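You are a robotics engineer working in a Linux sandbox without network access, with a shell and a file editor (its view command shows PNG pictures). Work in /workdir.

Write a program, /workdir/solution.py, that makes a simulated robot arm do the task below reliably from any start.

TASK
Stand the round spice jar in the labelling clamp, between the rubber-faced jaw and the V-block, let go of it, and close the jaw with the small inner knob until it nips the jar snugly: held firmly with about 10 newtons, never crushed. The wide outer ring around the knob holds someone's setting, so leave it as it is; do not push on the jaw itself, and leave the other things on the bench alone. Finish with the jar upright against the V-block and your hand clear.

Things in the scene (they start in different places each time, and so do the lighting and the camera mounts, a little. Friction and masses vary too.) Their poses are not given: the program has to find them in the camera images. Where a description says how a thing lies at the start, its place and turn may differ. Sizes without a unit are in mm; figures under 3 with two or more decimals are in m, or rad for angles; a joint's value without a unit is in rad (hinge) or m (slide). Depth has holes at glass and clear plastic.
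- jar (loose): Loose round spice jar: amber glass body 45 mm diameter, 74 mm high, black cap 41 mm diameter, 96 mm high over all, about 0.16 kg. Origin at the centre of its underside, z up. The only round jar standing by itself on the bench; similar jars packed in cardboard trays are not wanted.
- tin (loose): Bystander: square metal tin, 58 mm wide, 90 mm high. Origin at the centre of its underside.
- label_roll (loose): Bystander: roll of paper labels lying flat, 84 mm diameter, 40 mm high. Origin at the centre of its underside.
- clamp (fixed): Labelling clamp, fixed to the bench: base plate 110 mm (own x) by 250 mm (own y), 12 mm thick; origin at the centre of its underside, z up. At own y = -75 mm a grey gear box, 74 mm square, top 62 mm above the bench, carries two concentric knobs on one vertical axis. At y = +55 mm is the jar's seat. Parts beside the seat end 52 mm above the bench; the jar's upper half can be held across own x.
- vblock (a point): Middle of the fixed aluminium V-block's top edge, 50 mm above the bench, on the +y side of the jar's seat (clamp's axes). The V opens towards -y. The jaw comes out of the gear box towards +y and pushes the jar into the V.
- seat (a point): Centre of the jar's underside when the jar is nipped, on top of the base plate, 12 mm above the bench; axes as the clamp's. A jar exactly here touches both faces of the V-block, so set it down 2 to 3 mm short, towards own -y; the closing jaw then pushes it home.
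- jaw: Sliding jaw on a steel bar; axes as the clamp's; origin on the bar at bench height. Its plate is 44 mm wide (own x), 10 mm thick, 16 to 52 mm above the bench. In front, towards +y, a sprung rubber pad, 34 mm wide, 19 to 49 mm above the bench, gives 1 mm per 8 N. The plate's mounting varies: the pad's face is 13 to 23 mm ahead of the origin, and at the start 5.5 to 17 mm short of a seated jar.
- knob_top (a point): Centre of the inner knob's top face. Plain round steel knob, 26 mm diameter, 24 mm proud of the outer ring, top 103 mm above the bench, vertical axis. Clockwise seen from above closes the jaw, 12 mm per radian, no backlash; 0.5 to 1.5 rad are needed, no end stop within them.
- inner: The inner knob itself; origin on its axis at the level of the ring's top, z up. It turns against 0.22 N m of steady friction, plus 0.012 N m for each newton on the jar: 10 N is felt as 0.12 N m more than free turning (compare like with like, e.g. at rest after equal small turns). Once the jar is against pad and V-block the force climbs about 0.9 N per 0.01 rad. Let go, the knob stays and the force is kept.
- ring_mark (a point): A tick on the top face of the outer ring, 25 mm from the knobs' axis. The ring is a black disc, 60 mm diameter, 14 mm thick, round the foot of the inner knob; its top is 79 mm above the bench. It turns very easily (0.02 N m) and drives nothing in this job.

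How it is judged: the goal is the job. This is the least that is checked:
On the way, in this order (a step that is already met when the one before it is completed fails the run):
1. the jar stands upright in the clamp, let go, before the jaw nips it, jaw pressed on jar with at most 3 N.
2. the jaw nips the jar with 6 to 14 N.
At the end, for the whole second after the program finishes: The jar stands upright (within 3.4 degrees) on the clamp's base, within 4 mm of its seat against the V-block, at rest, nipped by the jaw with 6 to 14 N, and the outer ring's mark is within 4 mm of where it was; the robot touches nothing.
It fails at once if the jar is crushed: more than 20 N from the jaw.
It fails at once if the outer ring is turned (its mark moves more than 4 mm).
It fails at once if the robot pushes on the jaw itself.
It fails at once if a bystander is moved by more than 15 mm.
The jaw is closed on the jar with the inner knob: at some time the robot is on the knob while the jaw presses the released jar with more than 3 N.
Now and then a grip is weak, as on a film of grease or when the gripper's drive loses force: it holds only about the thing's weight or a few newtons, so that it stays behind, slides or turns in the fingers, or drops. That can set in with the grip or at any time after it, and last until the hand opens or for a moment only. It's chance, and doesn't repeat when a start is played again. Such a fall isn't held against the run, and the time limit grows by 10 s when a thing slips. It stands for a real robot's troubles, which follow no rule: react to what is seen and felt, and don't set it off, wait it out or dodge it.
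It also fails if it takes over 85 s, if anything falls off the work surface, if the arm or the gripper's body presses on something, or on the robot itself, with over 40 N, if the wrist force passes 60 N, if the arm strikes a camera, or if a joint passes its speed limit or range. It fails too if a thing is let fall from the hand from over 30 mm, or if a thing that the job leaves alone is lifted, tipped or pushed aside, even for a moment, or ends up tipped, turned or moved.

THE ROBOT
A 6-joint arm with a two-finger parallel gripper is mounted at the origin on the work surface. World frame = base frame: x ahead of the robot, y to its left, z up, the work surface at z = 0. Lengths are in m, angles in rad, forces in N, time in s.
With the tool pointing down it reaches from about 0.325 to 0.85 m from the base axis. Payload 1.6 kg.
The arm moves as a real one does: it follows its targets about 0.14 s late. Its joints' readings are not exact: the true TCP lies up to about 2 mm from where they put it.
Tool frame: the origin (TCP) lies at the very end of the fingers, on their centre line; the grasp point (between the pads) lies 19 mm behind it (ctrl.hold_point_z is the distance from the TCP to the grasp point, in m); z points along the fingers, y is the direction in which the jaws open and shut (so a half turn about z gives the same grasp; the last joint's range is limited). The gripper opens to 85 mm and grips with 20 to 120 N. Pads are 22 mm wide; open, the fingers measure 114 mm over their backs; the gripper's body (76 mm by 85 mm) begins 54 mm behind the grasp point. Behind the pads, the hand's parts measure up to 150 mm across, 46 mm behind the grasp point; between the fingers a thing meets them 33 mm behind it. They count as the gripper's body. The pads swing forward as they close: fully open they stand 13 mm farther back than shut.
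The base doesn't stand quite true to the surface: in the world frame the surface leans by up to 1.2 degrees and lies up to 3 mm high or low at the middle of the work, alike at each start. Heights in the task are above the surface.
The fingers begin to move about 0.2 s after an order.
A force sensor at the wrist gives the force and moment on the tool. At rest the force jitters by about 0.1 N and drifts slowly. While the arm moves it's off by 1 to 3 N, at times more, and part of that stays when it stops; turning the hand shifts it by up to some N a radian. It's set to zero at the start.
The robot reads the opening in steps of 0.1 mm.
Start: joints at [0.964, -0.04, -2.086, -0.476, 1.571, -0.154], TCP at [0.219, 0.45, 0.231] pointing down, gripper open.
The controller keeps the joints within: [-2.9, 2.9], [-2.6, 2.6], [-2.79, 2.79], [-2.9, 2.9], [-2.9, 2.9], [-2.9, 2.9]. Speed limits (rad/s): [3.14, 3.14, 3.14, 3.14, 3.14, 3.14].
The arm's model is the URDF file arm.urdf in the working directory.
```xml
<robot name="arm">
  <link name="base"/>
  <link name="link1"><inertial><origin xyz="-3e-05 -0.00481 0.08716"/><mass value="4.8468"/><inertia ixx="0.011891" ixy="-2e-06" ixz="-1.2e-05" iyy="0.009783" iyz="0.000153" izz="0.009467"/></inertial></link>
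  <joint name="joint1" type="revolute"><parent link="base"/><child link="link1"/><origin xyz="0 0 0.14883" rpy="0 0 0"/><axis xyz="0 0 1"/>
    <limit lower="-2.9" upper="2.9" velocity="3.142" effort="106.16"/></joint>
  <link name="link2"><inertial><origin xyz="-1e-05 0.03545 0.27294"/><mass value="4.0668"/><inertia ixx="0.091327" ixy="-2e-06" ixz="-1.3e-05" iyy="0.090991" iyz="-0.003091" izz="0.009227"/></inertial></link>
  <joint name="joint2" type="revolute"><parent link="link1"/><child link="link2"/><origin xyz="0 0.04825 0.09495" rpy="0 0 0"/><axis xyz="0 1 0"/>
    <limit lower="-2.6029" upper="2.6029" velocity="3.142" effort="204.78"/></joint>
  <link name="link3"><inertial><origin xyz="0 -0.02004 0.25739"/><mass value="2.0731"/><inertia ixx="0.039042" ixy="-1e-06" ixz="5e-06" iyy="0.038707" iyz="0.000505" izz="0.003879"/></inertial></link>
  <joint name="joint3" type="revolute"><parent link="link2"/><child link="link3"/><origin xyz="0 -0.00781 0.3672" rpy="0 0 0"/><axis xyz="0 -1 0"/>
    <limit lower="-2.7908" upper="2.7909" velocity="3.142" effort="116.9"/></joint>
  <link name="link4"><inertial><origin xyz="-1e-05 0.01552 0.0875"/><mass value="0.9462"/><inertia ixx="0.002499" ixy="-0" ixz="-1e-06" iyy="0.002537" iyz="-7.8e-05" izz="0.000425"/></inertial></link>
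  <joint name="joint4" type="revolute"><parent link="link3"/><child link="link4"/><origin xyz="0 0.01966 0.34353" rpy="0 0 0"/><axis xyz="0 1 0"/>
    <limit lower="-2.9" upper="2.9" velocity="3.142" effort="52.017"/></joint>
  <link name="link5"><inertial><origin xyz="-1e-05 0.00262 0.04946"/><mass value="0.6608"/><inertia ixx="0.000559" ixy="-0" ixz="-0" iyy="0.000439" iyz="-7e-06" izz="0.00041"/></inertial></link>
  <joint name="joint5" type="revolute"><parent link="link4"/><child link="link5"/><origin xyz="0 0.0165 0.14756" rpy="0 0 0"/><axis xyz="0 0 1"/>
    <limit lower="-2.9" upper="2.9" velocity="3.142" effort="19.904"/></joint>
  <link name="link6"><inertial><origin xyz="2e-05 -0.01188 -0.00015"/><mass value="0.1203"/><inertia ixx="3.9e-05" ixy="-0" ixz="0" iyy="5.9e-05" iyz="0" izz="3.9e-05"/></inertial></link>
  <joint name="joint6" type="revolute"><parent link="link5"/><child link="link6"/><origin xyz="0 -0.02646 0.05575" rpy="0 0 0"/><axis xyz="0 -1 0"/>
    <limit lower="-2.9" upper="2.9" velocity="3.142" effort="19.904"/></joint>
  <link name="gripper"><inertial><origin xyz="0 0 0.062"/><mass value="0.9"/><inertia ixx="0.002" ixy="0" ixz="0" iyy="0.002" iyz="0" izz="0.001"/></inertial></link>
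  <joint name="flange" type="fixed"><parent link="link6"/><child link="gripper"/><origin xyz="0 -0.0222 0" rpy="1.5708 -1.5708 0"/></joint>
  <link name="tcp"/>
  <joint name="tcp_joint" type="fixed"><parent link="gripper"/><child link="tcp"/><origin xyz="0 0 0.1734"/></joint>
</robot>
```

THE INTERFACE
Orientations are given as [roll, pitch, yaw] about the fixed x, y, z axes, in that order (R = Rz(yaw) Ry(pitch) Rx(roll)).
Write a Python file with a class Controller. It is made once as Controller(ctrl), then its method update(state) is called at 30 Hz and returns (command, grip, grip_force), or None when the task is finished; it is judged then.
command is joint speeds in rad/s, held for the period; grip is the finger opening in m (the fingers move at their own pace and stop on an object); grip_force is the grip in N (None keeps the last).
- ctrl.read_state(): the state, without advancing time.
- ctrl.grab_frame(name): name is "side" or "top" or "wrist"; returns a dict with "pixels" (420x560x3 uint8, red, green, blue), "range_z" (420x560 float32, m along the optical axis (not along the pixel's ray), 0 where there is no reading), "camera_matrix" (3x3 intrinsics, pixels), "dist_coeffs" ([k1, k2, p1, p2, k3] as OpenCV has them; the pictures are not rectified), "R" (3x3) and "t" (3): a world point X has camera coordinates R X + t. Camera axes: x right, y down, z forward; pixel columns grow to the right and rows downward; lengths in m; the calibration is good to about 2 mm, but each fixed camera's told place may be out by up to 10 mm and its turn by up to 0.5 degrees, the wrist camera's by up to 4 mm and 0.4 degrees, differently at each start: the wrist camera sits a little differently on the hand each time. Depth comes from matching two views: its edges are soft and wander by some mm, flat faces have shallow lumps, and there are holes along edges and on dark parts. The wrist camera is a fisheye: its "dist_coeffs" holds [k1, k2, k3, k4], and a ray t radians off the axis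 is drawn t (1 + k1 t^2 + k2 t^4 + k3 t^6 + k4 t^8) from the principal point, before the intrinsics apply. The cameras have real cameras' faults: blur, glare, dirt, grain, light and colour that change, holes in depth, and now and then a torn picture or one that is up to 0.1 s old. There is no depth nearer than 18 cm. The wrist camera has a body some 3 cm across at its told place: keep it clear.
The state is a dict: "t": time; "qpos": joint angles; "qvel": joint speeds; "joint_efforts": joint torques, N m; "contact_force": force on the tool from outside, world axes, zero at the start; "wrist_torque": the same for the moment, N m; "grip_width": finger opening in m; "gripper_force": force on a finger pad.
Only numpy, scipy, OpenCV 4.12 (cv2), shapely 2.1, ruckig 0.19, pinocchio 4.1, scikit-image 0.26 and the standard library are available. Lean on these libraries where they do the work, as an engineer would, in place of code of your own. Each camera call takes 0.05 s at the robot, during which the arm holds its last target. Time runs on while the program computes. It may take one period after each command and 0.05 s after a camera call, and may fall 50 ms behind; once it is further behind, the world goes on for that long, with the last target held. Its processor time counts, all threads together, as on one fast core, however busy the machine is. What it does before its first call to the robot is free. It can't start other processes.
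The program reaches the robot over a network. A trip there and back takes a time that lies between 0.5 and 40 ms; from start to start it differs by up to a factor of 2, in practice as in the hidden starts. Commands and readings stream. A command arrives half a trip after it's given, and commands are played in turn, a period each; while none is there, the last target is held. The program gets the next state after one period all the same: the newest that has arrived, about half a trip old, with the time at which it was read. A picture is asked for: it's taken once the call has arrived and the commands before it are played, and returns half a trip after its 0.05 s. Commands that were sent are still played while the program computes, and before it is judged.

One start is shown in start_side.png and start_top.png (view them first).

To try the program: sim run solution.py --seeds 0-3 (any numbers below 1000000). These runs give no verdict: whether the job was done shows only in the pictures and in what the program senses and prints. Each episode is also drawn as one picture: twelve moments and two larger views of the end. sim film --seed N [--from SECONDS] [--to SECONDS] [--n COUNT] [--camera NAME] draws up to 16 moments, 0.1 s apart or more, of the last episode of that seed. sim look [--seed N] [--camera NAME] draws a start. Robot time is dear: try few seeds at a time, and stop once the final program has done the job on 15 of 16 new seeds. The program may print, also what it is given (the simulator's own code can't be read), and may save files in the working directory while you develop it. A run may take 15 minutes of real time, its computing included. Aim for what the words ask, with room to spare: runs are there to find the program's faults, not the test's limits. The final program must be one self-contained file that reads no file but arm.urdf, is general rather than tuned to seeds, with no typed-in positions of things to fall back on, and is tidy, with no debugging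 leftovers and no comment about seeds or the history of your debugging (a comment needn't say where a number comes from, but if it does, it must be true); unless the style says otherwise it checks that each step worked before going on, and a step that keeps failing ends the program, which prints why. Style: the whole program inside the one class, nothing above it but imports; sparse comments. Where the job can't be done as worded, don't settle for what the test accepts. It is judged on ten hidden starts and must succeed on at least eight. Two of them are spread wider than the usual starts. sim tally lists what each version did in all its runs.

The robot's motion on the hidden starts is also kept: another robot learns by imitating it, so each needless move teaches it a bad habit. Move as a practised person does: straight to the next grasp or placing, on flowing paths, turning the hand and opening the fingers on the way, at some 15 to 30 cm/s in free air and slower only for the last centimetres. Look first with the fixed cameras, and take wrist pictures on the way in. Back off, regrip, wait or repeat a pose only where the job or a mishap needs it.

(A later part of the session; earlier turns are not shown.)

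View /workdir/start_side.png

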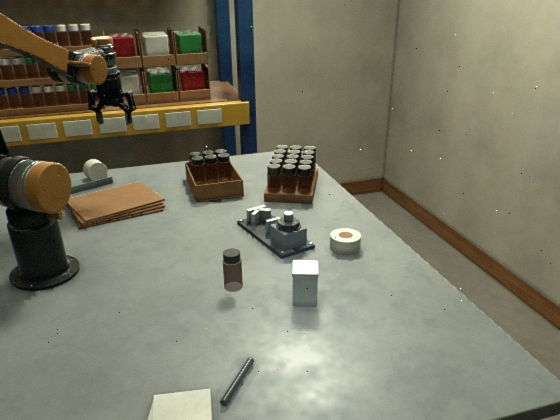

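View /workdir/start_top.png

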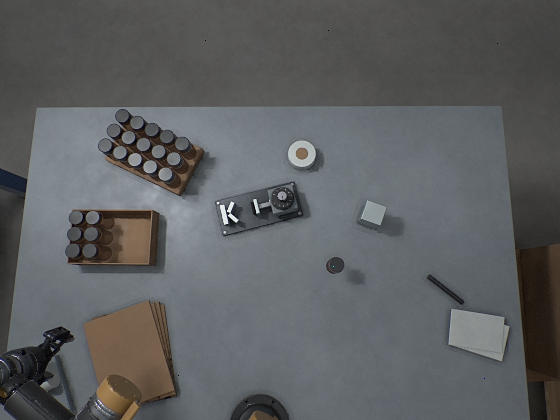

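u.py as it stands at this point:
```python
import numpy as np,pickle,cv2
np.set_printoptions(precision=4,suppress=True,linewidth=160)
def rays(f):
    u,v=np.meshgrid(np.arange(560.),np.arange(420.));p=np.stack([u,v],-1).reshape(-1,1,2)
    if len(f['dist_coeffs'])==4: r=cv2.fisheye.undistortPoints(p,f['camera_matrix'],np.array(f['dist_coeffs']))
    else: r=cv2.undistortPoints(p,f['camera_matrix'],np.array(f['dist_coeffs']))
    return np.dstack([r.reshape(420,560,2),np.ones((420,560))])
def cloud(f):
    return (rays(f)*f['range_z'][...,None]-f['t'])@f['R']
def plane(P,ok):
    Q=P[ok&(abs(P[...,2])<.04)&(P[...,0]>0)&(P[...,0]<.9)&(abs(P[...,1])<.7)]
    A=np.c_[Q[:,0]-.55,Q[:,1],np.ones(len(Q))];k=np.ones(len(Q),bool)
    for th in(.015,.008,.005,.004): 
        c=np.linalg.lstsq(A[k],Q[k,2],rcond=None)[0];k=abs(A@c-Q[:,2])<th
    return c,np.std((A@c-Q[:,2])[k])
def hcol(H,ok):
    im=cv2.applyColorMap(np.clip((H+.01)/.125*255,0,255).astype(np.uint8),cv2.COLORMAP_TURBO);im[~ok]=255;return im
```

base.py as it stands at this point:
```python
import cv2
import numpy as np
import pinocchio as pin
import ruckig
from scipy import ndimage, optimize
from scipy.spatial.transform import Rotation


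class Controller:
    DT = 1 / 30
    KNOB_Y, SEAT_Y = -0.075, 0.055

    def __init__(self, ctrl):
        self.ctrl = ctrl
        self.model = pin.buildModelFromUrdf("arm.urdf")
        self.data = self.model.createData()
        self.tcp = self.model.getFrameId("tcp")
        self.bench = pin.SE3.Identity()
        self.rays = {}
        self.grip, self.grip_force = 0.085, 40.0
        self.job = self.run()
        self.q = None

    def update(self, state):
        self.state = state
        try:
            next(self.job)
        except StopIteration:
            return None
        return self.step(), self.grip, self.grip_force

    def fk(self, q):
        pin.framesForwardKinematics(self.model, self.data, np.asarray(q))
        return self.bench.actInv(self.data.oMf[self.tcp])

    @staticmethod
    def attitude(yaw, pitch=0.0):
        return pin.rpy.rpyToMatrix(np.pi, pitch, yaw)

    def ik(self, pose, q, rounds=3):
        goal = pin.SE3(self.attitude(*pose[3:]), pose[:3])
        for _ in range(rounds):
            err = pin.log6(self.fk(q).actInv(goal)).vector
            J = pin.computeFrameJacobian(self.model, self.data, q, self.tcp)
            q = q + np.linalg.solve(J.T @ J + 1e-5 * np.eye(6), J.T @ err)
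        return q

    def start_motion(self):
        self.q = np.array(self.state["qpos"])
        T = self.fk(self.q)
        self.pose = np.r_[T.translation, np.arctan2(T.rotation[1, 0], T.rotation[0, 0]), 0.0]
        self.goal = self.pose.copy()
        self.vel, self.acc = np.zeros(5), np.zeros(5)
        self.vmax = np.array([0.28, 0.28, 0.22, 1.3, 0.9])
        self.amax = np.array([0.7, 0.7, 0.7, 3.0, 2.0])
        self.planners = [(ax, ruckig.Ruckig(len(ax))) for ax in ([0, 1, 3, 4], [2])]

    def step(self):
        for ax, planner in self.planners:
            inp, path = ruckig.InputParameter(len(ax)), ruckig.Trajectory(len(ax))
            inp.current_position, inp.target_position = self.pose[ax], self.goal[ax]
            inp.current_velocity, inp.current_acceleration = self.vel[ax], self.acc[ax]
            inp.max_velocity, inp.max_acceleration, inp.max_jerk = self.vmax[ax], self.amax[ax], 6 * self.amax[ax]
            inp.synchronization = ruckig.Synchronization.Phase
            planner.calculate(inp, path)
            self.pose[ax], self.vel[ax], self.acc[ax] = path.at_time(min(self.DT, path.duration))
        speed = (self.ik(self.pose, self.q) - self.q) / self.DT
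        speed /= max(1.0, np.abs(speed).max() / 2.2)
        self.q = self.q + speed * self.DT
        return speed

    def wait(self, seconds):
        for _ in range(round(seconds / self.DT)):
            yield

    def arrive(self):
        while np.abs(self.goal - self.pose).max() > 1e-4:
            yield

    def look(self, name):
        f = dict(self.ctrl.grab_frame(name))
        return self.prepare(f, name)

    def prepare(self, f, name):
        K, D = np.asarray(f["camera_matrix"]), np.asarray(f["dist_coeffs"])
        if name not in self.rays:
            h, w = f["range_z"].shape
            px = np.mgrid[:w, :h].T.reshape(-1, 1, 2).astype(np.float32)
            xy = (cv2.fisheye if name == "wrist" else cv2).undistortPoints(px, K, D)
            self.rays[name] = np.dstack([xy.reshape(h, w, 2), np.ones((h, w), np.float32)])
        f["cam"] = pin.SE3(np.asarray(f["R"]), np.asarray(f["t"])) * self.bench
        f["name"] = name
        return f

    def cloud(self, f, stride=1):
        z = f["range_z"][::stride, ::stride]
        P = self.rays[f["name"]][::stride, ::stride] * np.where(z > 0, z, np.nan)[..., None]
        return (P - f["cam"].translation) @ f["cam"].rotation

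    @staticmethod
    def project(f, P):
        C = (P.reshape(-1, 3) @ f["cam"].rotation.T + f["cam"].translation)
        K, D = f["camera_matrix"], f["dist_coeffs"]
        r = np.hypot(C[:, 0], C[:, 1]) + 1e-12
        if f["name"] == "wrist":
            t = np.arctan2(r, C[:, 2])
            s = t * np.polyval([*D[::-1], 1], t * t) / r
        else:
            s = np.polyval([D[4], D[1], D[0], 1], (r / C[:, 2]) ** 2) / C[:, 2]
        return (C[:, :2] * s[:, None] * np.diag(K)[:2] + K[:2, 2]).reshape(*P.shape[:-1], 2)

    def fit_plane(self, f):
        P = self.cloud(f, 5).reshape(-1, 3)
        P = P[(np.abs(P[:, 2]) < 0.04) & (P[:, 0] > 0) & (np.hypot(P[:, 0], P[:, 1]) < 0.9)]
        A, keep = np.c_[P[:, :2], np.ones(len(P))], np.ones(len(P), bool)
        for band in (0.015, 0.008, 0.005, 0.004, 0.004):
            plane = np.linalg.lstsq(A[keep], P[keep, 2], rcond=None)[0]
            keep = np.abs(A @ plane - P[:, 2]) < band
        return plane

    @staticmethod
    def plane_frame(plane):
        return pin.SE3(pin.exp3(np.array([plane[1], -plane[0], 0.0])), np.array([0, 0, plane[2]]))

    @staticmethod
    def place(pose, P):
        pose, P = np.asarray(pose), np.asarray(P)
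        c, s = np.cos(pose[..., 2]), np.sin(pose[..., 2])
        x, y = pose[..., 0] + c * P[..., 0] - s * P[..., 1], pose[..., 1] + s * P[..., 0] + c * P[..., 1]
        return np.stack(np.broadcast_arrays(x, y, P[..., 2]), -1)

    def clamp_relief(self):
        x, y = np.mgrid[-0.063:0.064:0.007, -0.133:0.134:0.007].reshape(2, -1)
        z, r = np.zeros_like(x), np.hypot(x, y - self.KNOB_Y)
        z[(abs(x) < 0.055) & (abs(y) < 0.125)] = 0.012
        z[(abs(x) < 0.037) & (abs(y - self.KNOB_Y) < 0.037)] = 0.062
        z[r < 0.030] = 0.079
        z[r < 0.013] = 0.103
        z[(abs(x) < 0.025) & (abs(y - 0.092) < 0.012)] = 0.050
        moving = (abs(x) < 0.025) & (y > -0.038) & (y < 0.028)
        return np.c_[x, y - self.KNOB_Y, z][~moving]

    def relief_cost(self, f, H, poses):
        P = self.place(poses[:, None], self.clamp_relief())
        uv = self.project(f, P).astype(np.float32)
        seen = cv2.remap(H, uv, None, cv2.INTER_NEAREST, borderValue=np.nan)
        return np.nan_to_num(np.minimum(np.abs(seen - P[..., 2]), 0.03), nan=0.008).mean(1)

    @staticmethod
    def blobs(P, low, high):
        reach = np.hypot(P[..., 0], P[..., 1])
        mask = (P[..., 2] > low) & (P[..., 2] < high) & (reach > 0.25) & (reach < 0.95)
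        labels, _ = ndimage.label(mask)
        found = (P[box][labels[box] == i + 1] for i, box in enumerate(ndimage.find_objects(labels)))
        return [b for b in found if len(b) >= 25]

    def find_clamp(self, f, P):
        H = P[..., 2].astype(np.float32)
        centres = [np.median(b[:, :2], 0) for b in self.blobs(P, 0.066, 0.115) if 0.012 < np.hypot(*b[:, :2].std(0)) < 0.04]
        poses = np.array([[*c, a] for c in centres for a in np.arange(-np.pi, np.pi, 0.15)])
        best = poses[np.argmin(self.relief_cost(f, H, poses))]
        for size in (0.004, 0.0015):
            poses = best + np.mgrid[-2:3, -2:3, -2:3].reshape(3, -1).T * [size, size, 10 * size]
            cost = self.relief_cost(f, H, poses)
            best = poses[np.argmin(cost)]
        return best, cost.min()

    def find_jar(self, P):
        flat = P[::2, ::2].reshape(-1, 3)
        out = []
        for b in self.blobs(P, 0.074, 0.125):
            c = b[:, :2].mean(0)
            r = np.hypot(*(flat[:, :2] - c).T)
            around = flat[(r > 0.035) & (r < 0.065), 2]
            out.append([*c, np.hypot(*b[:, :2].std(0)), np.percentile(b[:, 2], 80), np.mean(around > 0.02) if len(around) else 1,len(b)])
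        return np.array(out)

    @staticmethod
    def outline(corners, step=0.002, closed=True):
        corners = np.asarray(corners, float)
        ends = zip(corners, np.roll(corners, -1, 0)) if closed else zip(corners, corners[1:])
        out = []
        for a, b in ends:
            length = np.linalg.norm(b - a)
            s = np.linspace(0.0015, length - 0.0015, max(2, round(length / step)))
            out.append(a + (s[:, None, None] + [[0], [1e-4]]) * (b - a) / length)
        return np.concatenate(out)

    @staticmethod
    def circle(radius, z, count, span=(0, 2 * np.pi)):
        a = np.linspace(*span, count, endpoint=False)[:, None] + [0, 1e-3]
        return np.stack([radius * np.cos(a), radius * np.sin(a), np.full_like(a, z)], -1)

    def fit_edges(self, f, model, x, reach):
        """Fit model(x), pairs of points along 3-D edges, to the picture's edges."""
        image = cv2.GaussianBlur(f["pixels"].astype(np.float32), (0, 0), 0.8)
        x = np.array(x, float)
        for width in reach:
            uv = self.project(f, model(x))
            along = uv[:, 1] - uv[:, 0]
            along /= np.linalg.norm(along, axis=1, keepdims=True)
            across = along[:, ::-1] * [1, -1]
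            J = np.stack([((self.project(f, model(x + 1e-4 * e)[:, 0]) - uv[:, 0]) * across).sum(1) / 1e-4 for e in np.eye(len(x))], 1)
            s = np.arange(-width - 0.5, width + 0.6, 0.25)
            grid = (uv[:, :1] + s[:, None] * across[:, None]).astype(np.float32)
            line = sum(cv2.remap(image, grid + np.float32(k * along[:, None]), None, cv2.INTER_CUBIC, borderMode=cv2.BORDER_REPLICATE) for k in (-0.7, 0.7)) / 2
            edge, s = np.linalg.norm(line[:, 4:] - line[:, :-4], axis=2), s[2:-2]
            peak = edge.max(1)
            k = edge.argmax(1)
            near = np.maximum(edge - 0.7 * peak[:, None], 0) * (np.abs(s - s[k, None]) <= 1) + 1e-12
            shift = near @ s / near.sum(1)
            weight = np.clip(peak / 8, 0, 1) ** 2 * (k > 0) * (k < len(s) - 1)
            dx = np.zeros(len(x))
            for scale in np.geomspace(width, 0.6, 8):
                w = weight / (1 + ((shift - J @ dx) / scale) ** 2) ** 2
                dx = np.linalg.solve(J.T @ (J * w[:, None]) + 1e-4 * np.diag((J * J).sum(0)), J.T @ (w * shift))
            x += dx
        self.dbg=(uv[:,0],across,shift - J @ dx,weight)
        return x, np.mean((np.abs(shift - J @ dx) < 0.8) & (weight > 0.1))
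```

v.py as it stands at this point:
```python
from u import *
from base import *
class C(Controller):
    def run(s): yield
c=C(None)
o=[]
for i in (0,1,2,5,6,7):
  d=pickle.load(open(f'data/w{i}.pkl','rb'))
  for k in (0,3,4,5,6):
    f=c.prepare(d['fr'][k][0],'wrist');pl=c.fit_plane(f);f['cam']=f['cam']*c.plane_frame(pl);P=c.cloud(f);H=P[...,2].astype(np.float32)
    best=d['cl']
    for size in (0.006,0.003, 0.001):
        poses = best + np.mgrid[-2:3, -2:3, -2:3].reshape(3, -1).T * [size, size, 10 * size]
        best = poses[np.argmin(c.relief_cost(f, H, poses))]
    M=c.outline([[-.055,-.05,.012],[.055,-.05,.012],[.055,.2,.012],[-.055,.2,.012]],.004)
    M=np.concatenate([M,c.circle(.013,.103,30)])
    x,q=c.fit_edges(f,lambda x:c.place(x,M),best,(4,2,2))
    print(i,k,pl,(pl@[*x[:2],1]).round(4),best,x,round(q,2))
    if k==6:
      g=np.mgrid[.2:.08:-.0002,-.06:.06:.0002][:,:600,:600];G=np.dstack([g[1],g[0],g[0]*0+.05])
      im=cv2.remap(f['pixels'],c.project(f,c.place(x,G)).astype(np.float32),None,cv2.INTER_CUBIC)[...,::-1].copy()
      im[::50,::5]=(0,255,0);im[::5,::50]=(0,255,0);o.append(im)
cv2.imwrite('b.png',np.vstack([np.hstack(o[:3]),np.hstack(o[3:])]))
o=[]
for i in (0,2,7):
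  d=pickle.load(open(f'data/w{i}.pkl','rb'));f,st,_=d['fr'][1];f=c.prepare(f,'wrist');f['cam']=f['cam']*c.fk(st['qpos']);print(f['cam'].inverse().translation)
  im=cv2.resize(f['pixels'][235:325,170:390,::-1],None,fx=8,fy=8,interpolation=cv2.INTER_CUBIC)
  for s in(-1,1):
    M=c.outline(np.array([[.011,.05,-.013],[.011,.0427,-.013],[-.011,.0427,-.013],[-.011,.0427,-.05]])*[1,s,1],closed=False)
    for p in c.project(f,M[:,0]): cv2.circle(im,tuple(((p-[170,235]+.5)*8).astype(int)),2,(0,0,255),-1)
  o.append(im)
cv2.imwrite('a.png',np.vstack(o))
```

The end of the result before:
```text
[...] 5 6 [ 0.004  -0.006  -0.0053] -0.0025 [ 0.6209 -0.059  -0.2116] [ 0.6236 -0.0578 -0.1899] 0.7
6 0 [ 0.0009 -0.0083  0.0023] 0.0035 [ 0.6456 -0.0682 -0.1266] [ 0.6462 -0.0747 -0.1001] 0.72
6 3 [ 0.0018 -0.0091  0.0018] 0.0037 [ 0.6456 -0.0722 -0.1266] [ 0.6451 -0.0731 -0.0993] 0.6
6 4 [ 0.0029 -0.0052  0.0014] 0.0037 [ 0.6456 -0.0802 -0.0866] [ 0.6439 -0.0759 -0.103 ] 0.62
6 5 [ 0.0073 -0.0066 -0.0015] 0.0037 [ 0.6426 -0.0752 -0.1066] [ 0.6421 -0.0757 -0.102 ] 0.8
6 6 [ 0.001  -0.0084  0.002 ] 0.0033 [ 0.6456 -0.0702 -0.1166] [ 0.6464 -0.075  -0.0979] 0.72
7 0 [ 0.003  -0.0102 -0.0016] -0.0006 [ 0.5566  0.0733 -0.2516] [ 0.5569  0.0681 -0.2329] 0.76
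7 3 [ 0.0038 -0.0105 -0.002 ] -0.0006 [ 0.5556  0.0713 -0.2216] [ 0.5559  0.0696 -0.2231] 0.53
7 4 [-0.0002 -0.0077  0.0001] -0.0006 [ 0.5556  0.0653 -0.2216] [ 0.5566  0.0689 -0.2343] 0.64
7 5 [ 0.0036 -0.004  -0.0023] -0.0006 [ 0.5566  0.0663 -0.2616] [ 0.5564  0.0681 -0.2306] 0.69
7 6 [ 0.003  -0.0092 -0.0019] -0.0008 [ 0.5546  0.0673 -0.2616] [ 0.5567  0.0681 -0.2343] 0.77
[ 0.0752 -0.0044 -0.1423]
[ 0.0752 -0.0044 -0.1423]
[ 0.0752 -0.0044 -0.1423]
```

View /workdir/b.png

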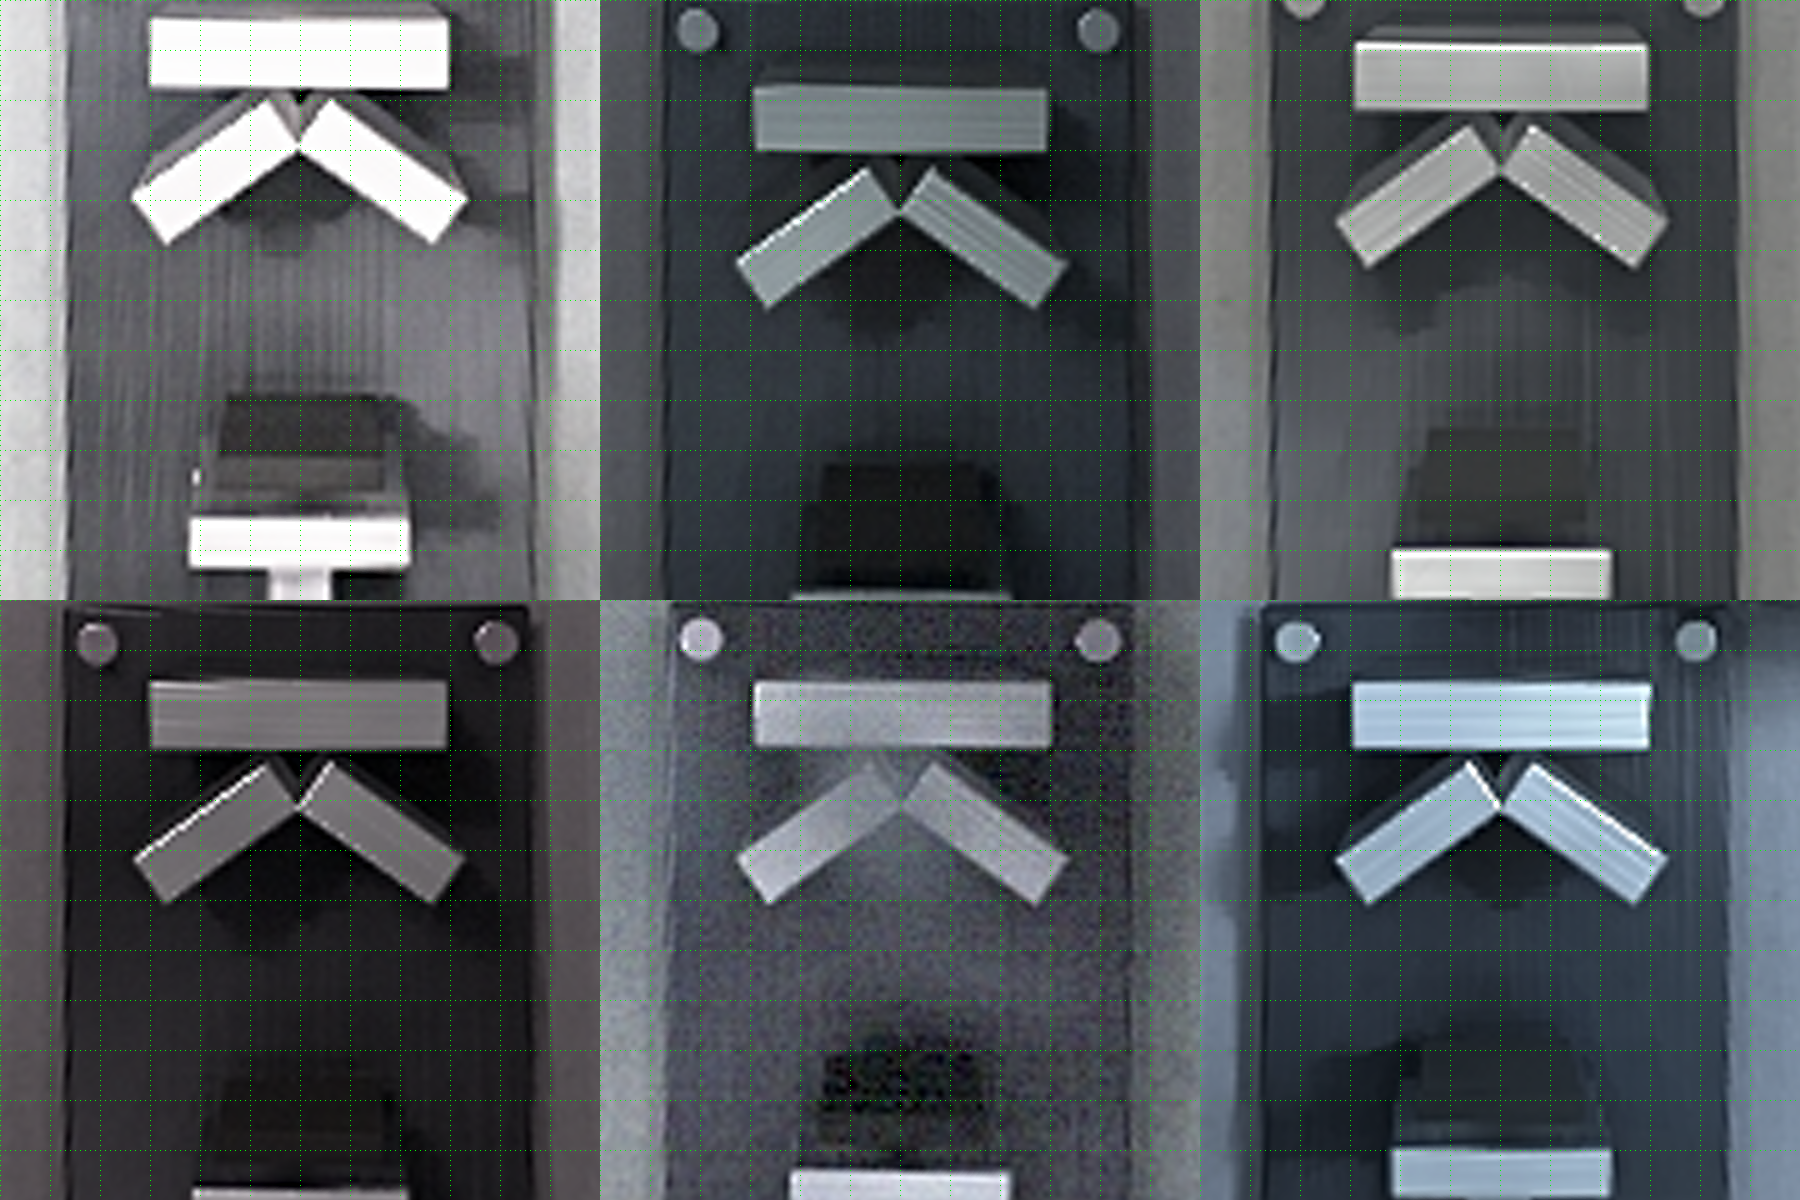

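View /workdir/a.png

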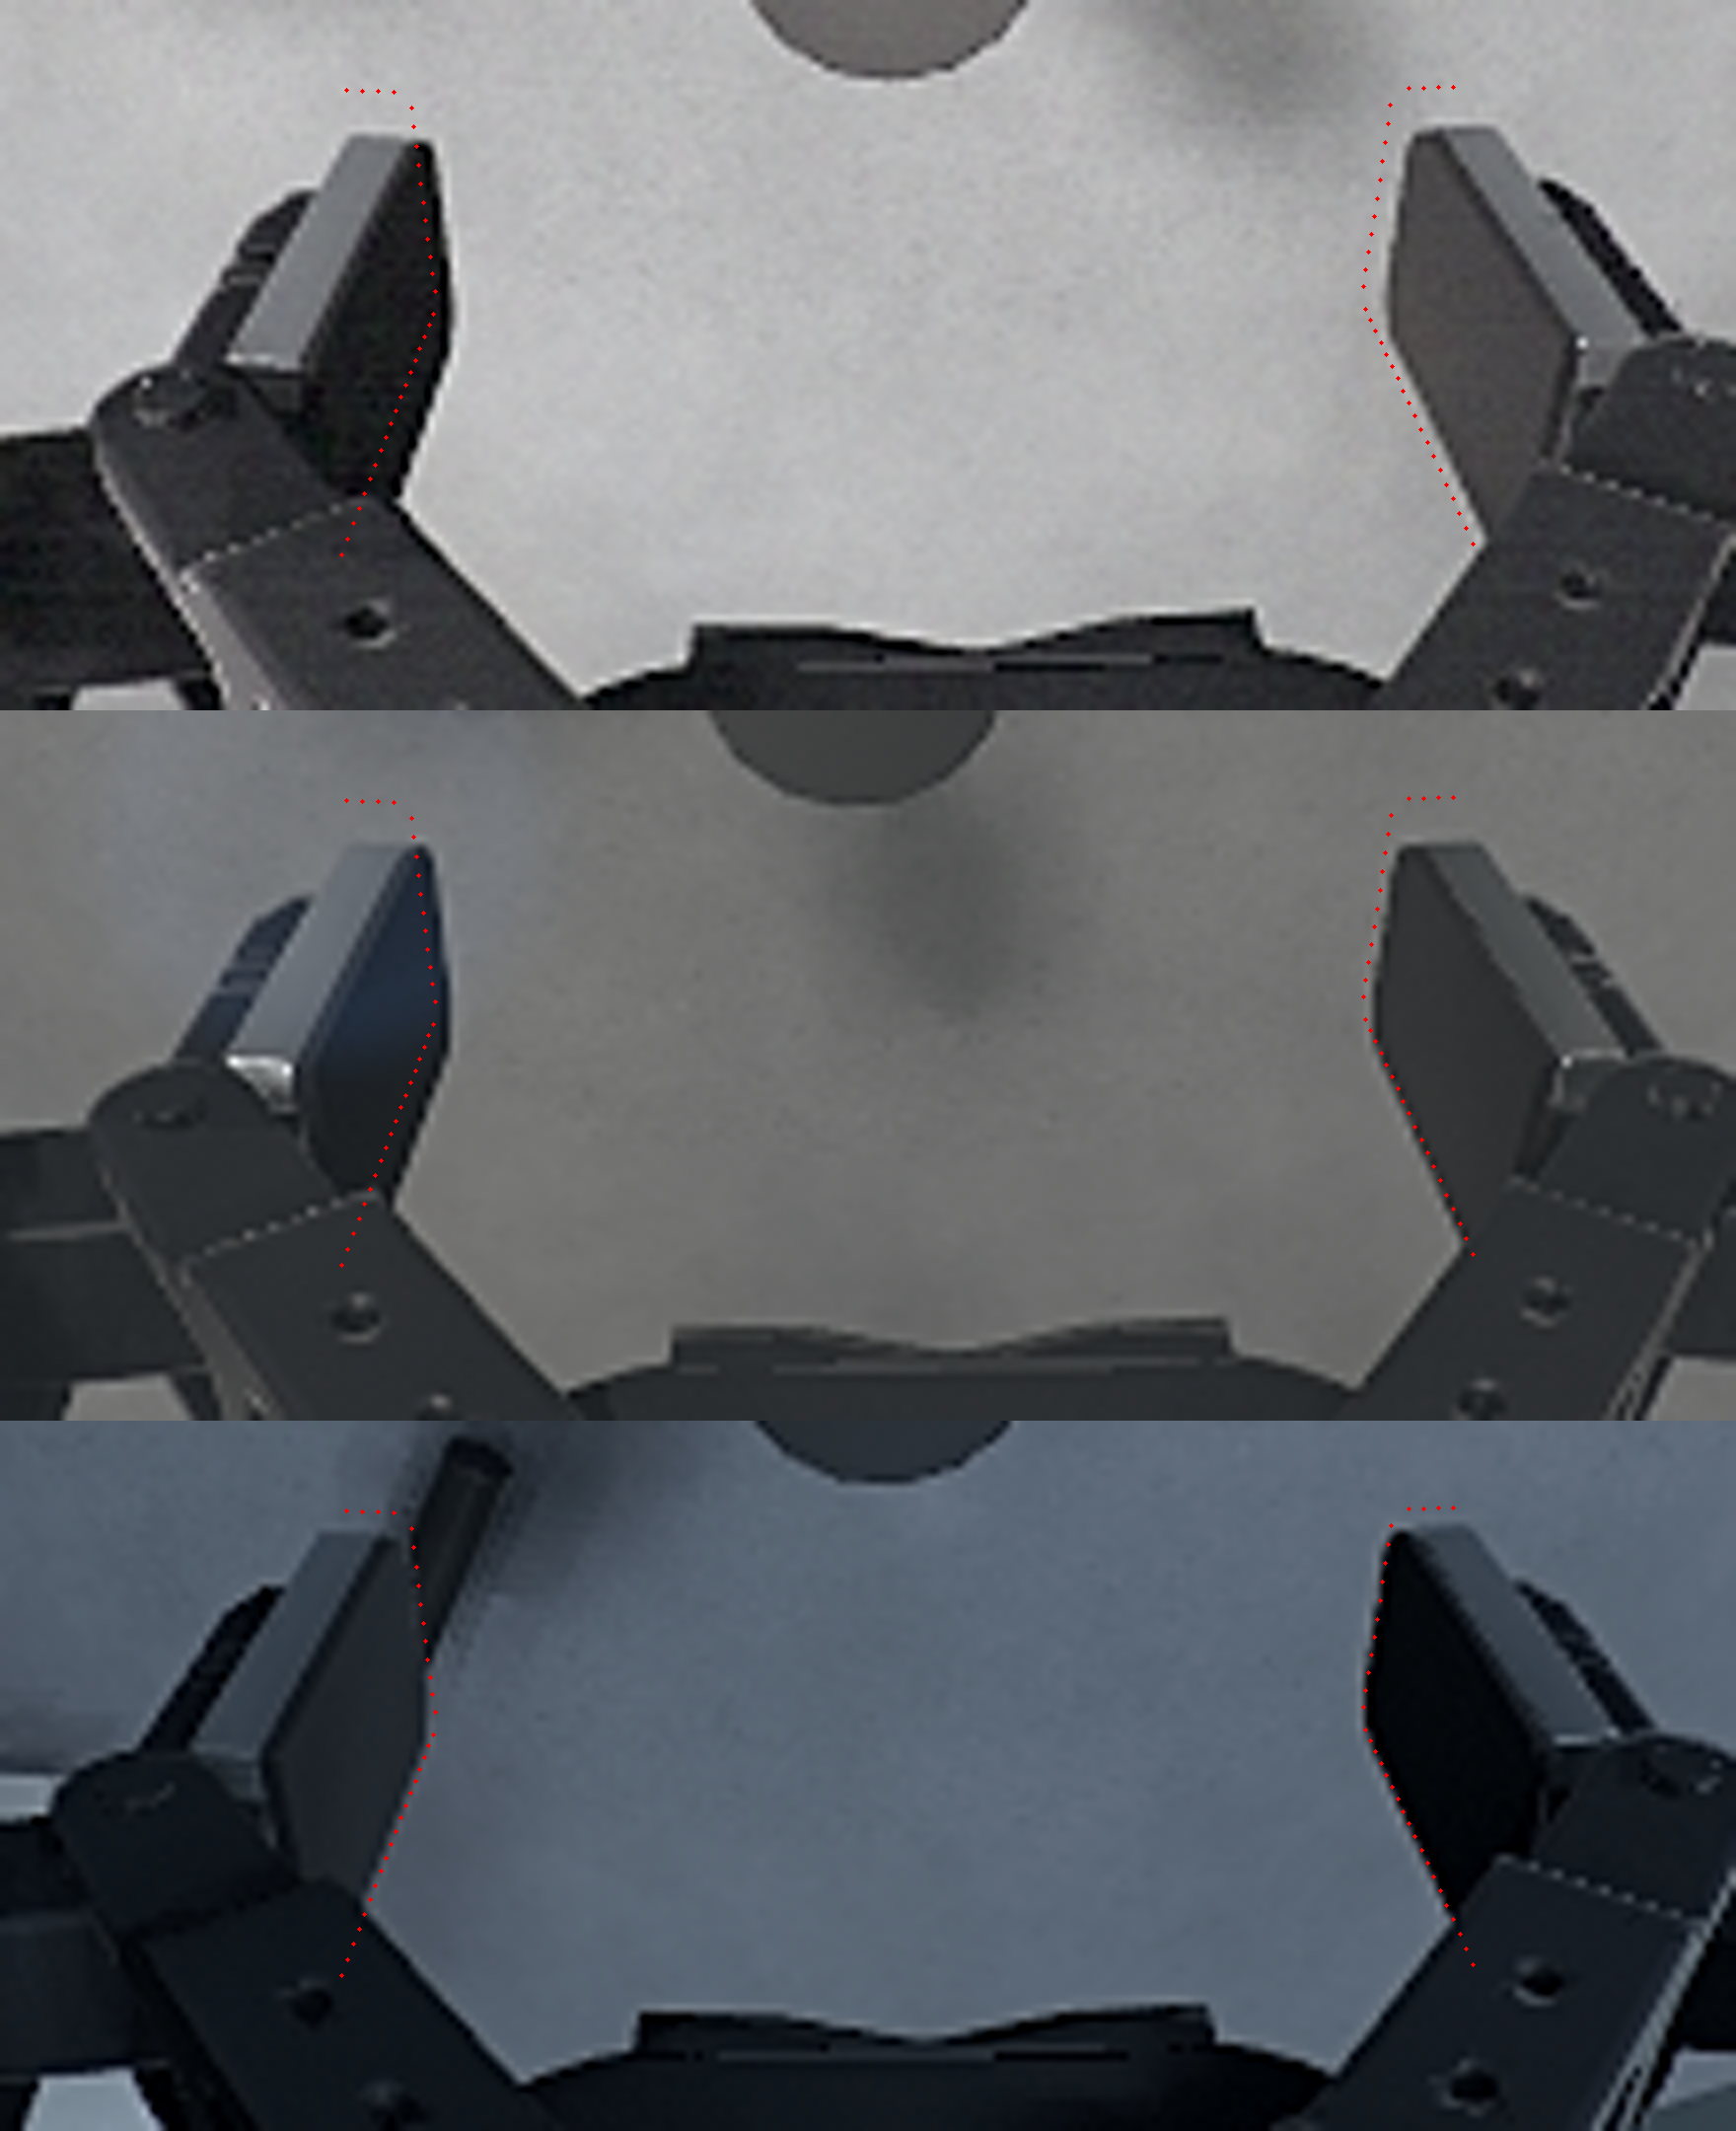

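```bash
cd /workdir; python3 - <<'E'
s=open('base.py').read()
s=s.replace("""        z[(abs(x) < 0.025) & (abs(y - 0.092) < 0.012)] = 0.050
""","""        z[(abs(x) < 0.030) & (abs(y - 0.102) < 0.007)] = 0.050
        a, b = 0.819 * abs(x) - 0.574 * (y - 0.0825), 0.574 * abs(x) + 0.819 * (y - 0.0825)
        z[(a > 0) & (a < 0.033) & (b > 0) & (b < 0.012)] = 0.050
""")
open('base.py','w').write(s)
E
cat > cal.py <<'E'
from u import *
from base import *
class C(Controller):
    def run(s): yield
c=C(None)
c.bench=c.plane_frame([.004,-.0076,-.0028])
def model(p=(0,0,0,0,0,0)):
    d,n=np.array([.819,-.574,0]),np.array([.574,.819,0]);a=np.array([0,.1575+p[0],.05]);L,W=.033+p[1],.012+p[2]
    arm=np.array([a,a+L*d,a+L*d+W*n,a+W*n])
    w,y0,y1=.03+p[3],.1705+p[4],.1835+p[5]
    return np.concatenate([c.outline([[-.055,-.05,.012],[.055,-.05,.012],[.055,.2,.012],[-.055,.2,.012]],.008),c.circle(.013,.103,40),c.circle(.03,.079,30)]+
      [ol(arm),ol(arm*[-1,1,1]),ol(np.array([[-w,y0,.05],[w,y0,.05],[w,y1,.05],[-w,y1,.05]]))])
def ol(Q,ns=(12,4,12,4)):
    return np.concatenate([a+(np.linspace(.15,.85,n)[:,None,None]+[[0],[1e-3]])*(b-a) for a,b,n in zip(Q,np.roll(Q,-1,0),ns)])
cams={};shape=[]
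for i in (0,1,2,5,6,7):
  d=pickle.load(open(f'data/w{i}.pkl','rb'));A=[];b=[];zs=[];rots=[];best=d['cl']
  for k in (0,3,4,5,6):
    f=c.prepare(d['fr'][k][0],'wrist');T=c.fk(d['fr'][k][1]['qpos']);pl=c.fit_plane(f)
    W=f['cam'].inverse();dz=pl@[*T.translation[:2],1];rv=-np.array([pl[1],-pl[0],0]);told=T.actInv(W)
    dz=pl@[*W.translation[:2],1]
    f['cam']=pin.SE3(pin.exp3(rv)@W.rotation,W.translation-[0,0,dz]).inverse()
    P=c.cloud(f);H=P[...,2].astype(np.float32)
    for size in (0.006,0.003, 0.001) if k==0 else (.002,.001):
        poses = best + np.mgrid[-2:3, -2:3, -2:3].reshape(3, -1).T * [size, size, 10 * size]
        best = poses[np.argmin(c.relief_cost(f, H, poses))]
    M=model();x,q=c.fit_edges(f,lambda x:c.place(x,M),best,(6,4,2,2))
    xz,_=c.fit_edges(f,lambda x:c.place(x,M)+[0,0,x[3]],[*x,0],(2,2))
    if k in(0,3):shape.append(c.fit_edges(f,lambda x:c.place(x,model(x[3:])),[*x,0,0,0,0,0,0],(2,2))[0][3:]*1e3)
    print(i,k,best-x,x,round(q,2),round(xz[3]*1e3,1),round(dz*1e3,1));best=x
    r=x[:2]-W.translation[:2]
    A.append(np.c_[np.eye(2),-T.rotation[:2,:2],[r[1],-r[0]]]);b.append(x[:2]);zs.append(dz);rots.append(T.rotation.T@rv)
  A=np.vstack(A);b=np.concatenate(b);s=np.linalg.lstsq(A,b,rcond=None)[0]
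  rot=np.mean(rots,0);rot[2]=-s[4];tr=np.r_[s[2:4],np.mean(zs)]
  print('  mount',tr*1e3,rot,'res',(A@s-b)*1e3)
  cams[i]=(told,tr,rot)
print(np.mean(shape,0),np.std(shape,0))
pickle.dump(cams,open('data/cams.pkl','wb'))
E
python3 cal.py
```

```text
0 0 [-0.001   0.0008 -0.0054] [ 0.4554  0.061  -0.4261] 0.84 0.3 -0.3
0 3 [ 0.001  0.001 -0.012] [ 0.4544  0.0611 -0.4241] 0.75 -0.6 0.3
0 4 [-0.0008 -0.0048  0.0099] [ 0.4502  0.0619 -0.424 ] 0.64 -0.9 0.3
0 5 [ 0.0013  0.0005 -0.0106] [ 0.451   0.0664 -0.4235] 0.46 -0.6 0.3
0 6 [ 0.0002 -0.0001  0.0201] [ 0.4557  0.0605 -0.4236] 0.7 -0.7 -0.2
  mount [ 1.663  -2.0387  0.0585] [-0.0066  0.0005  0.0088] res [ 0.1194 -0.3347  0.0433  0.1339  0.0261 -0.0133 -0.0058  0.0192 -0.1831  0.1948]
1 0 [0.0021 0.0002 0.0046] [ 0.6915 -0.0334  0.4138] 0.74 0.4 -1.2
1 3 [-0.0007 -0.0006  0.0007] [ 0.6901 -0.0338  0.4132] 0.72 -0.3 -0.8
1 4 [ 0.0025 -0.0026  0.0068] [ 0.6896 -0.0312  0.4164] 0.61 -0.9 -0.8
1 5 [ 0.0005 -0.0016  0.0104] [ 0.6932 -0.0305  0.416 ] 0.53 0.1 -0.8
1 6 [-0.0024 -0.0004 -0.0297] [ 0.6916 -0.0332  0.4157] 0.62 -0.9 -1.2
  mount [ 1.0354  2.8463 -0.9694] [-0.0022  0.001   0.0118] res [ 0.0769  0.0732 -0.0106 -0.1474  0.1786  0.2233 -0.1942 -0.0149 -0.0507 -0.1342]
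2 0 [ 0.0013 -0.0009  0.0105] [ 0.493   0.0131 -0.3621] 0.85 -1.2 -1.1
2 3 [ 0.0005 -0.0008 -0.0003] [ 0.4925  0.0129 -0.3618] 0.75 -1.3 -0.6
2 4 [-0.0002 -0.0012  0.0065] [ 0.4907  0.0151 -0.3583] 0.67 -0.6 -0.6
2 5 [0.0008 0.0001 0.0038] [ 0.4929  0.0181 -0.362 ] 0.36 -2.5 -0.6
2 6 [-0.003   0.0004 -0.0104] [ 0.4929  0.0126 -0.3617] 0.66 -1.4 -1.1
  mount [ 2.3227 -0.6272 -0.7944] [ 0.0024 -0.0009  0.0019] res [-0.0588 -0.22    0.249   0.0182 -0.2889  0.2058  0.0318 -0.2395  0.0669  0.2354]
5 0 [-0.0009 -0.0002 -0.0039] [ 0.6238 -0.0577 -0.1877] 0.84 -0.2 -2.1
5 3 [-0.0001  0.0014  0.0104] [ 0.623  -0.0581 -0.1881] 0.66 -1.6 -1.7
5 4 [ 0.0015 -0.0012  0.0103] [ 0.6235 -0.063  -0.1884] 0.59 -1.8 -1.7
5 5 [-0.0008 -0.001  -0.0042] [ 0.6193 -0.0629 -0.1942] 0.34 -3.2 -1.7
5 6 [-0.0024  0.0001 -0.0166] [ 0.6237 -0.058  -0.1876] 0.68 -1.4 -2.3
  mount [-2.8733 -1.2542 -1.9171] [ 0.     -0.0011  0.0042] res [-0.1225 -0.396   0.2146  0.1158  0.2479  0.4877 -0.3585 -0.1032  0.0185 -0.1043]
6 0 [-0.0015 -0.001  -0.0047] [ 0.6471 -0.0742 -0.1019] 0.81 -1.8 2.9
6 3 [0.0006 0.002  0.0101] [ 0.6455 -0.0752 -0.102 ] 0.68 -2.2 3.2
6 4 [ 0.0014 -0.0019  0.0096] [ 0.6441 -0.0782 -0.1016] 0.64 -2.1 3.3
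6 5 [ 0.001  -0.0003 -0.0015] [ 0.6411 -0.076  -0.1002] 0.46 -3.3 3.3
6 6 [-0.0014 -0.0014 -0.0023] [ 0.6475 -0.0746 -0.0979] 0.71 -2.6 2.7
  mount [-0.9758 -1.519   3.0861] [-0.0027  0.0013  0.0113] res [ 0.16   -0.6213  0.2545  0.5412  0.1185  0.4487 -0.2794 -0.1495 -0.2536 -0.2191]
7 0 [-0.0008 -0.0008 -0.0085] [ 0.5574  0.069  -0.2331] 0.82 -0.7 -0.1
7 3 [ 0.0007  0.0005 -0.0092] [ 0.5557  0.0686 -0.2339] 0.71 -1.5 0.3
7 4 [-0.0006 -0.0022  0.0099] [ 0.5573  0.0678 -0.2338] 0.72 -1.1 0.2
7 5 [-0.     -0.0021 -0.0224] [ 0.5564  0.0669 -0.2314] 0.41 -2.4 0.2
7 6 [-0.0027 -0.0016 -0.0069] [ 0.5571  0.0686 -0.2345] 0.71 -1.6 -0.1
  mount [-0.9652  1.0887  0.1175] [0.0002 0.003  0.0096] res [-0.2146 -0.4239  0.2597  0.3079 -0.1229  0.2388 -0.0623 -0.172   0.14    0.0492]
[-0.1453 -0.1124 -0.357  -0.3434 -0.6355 -0.4087] [0.7005 0.1325 0.2945 0.1911 0.6881 0.7358]
```

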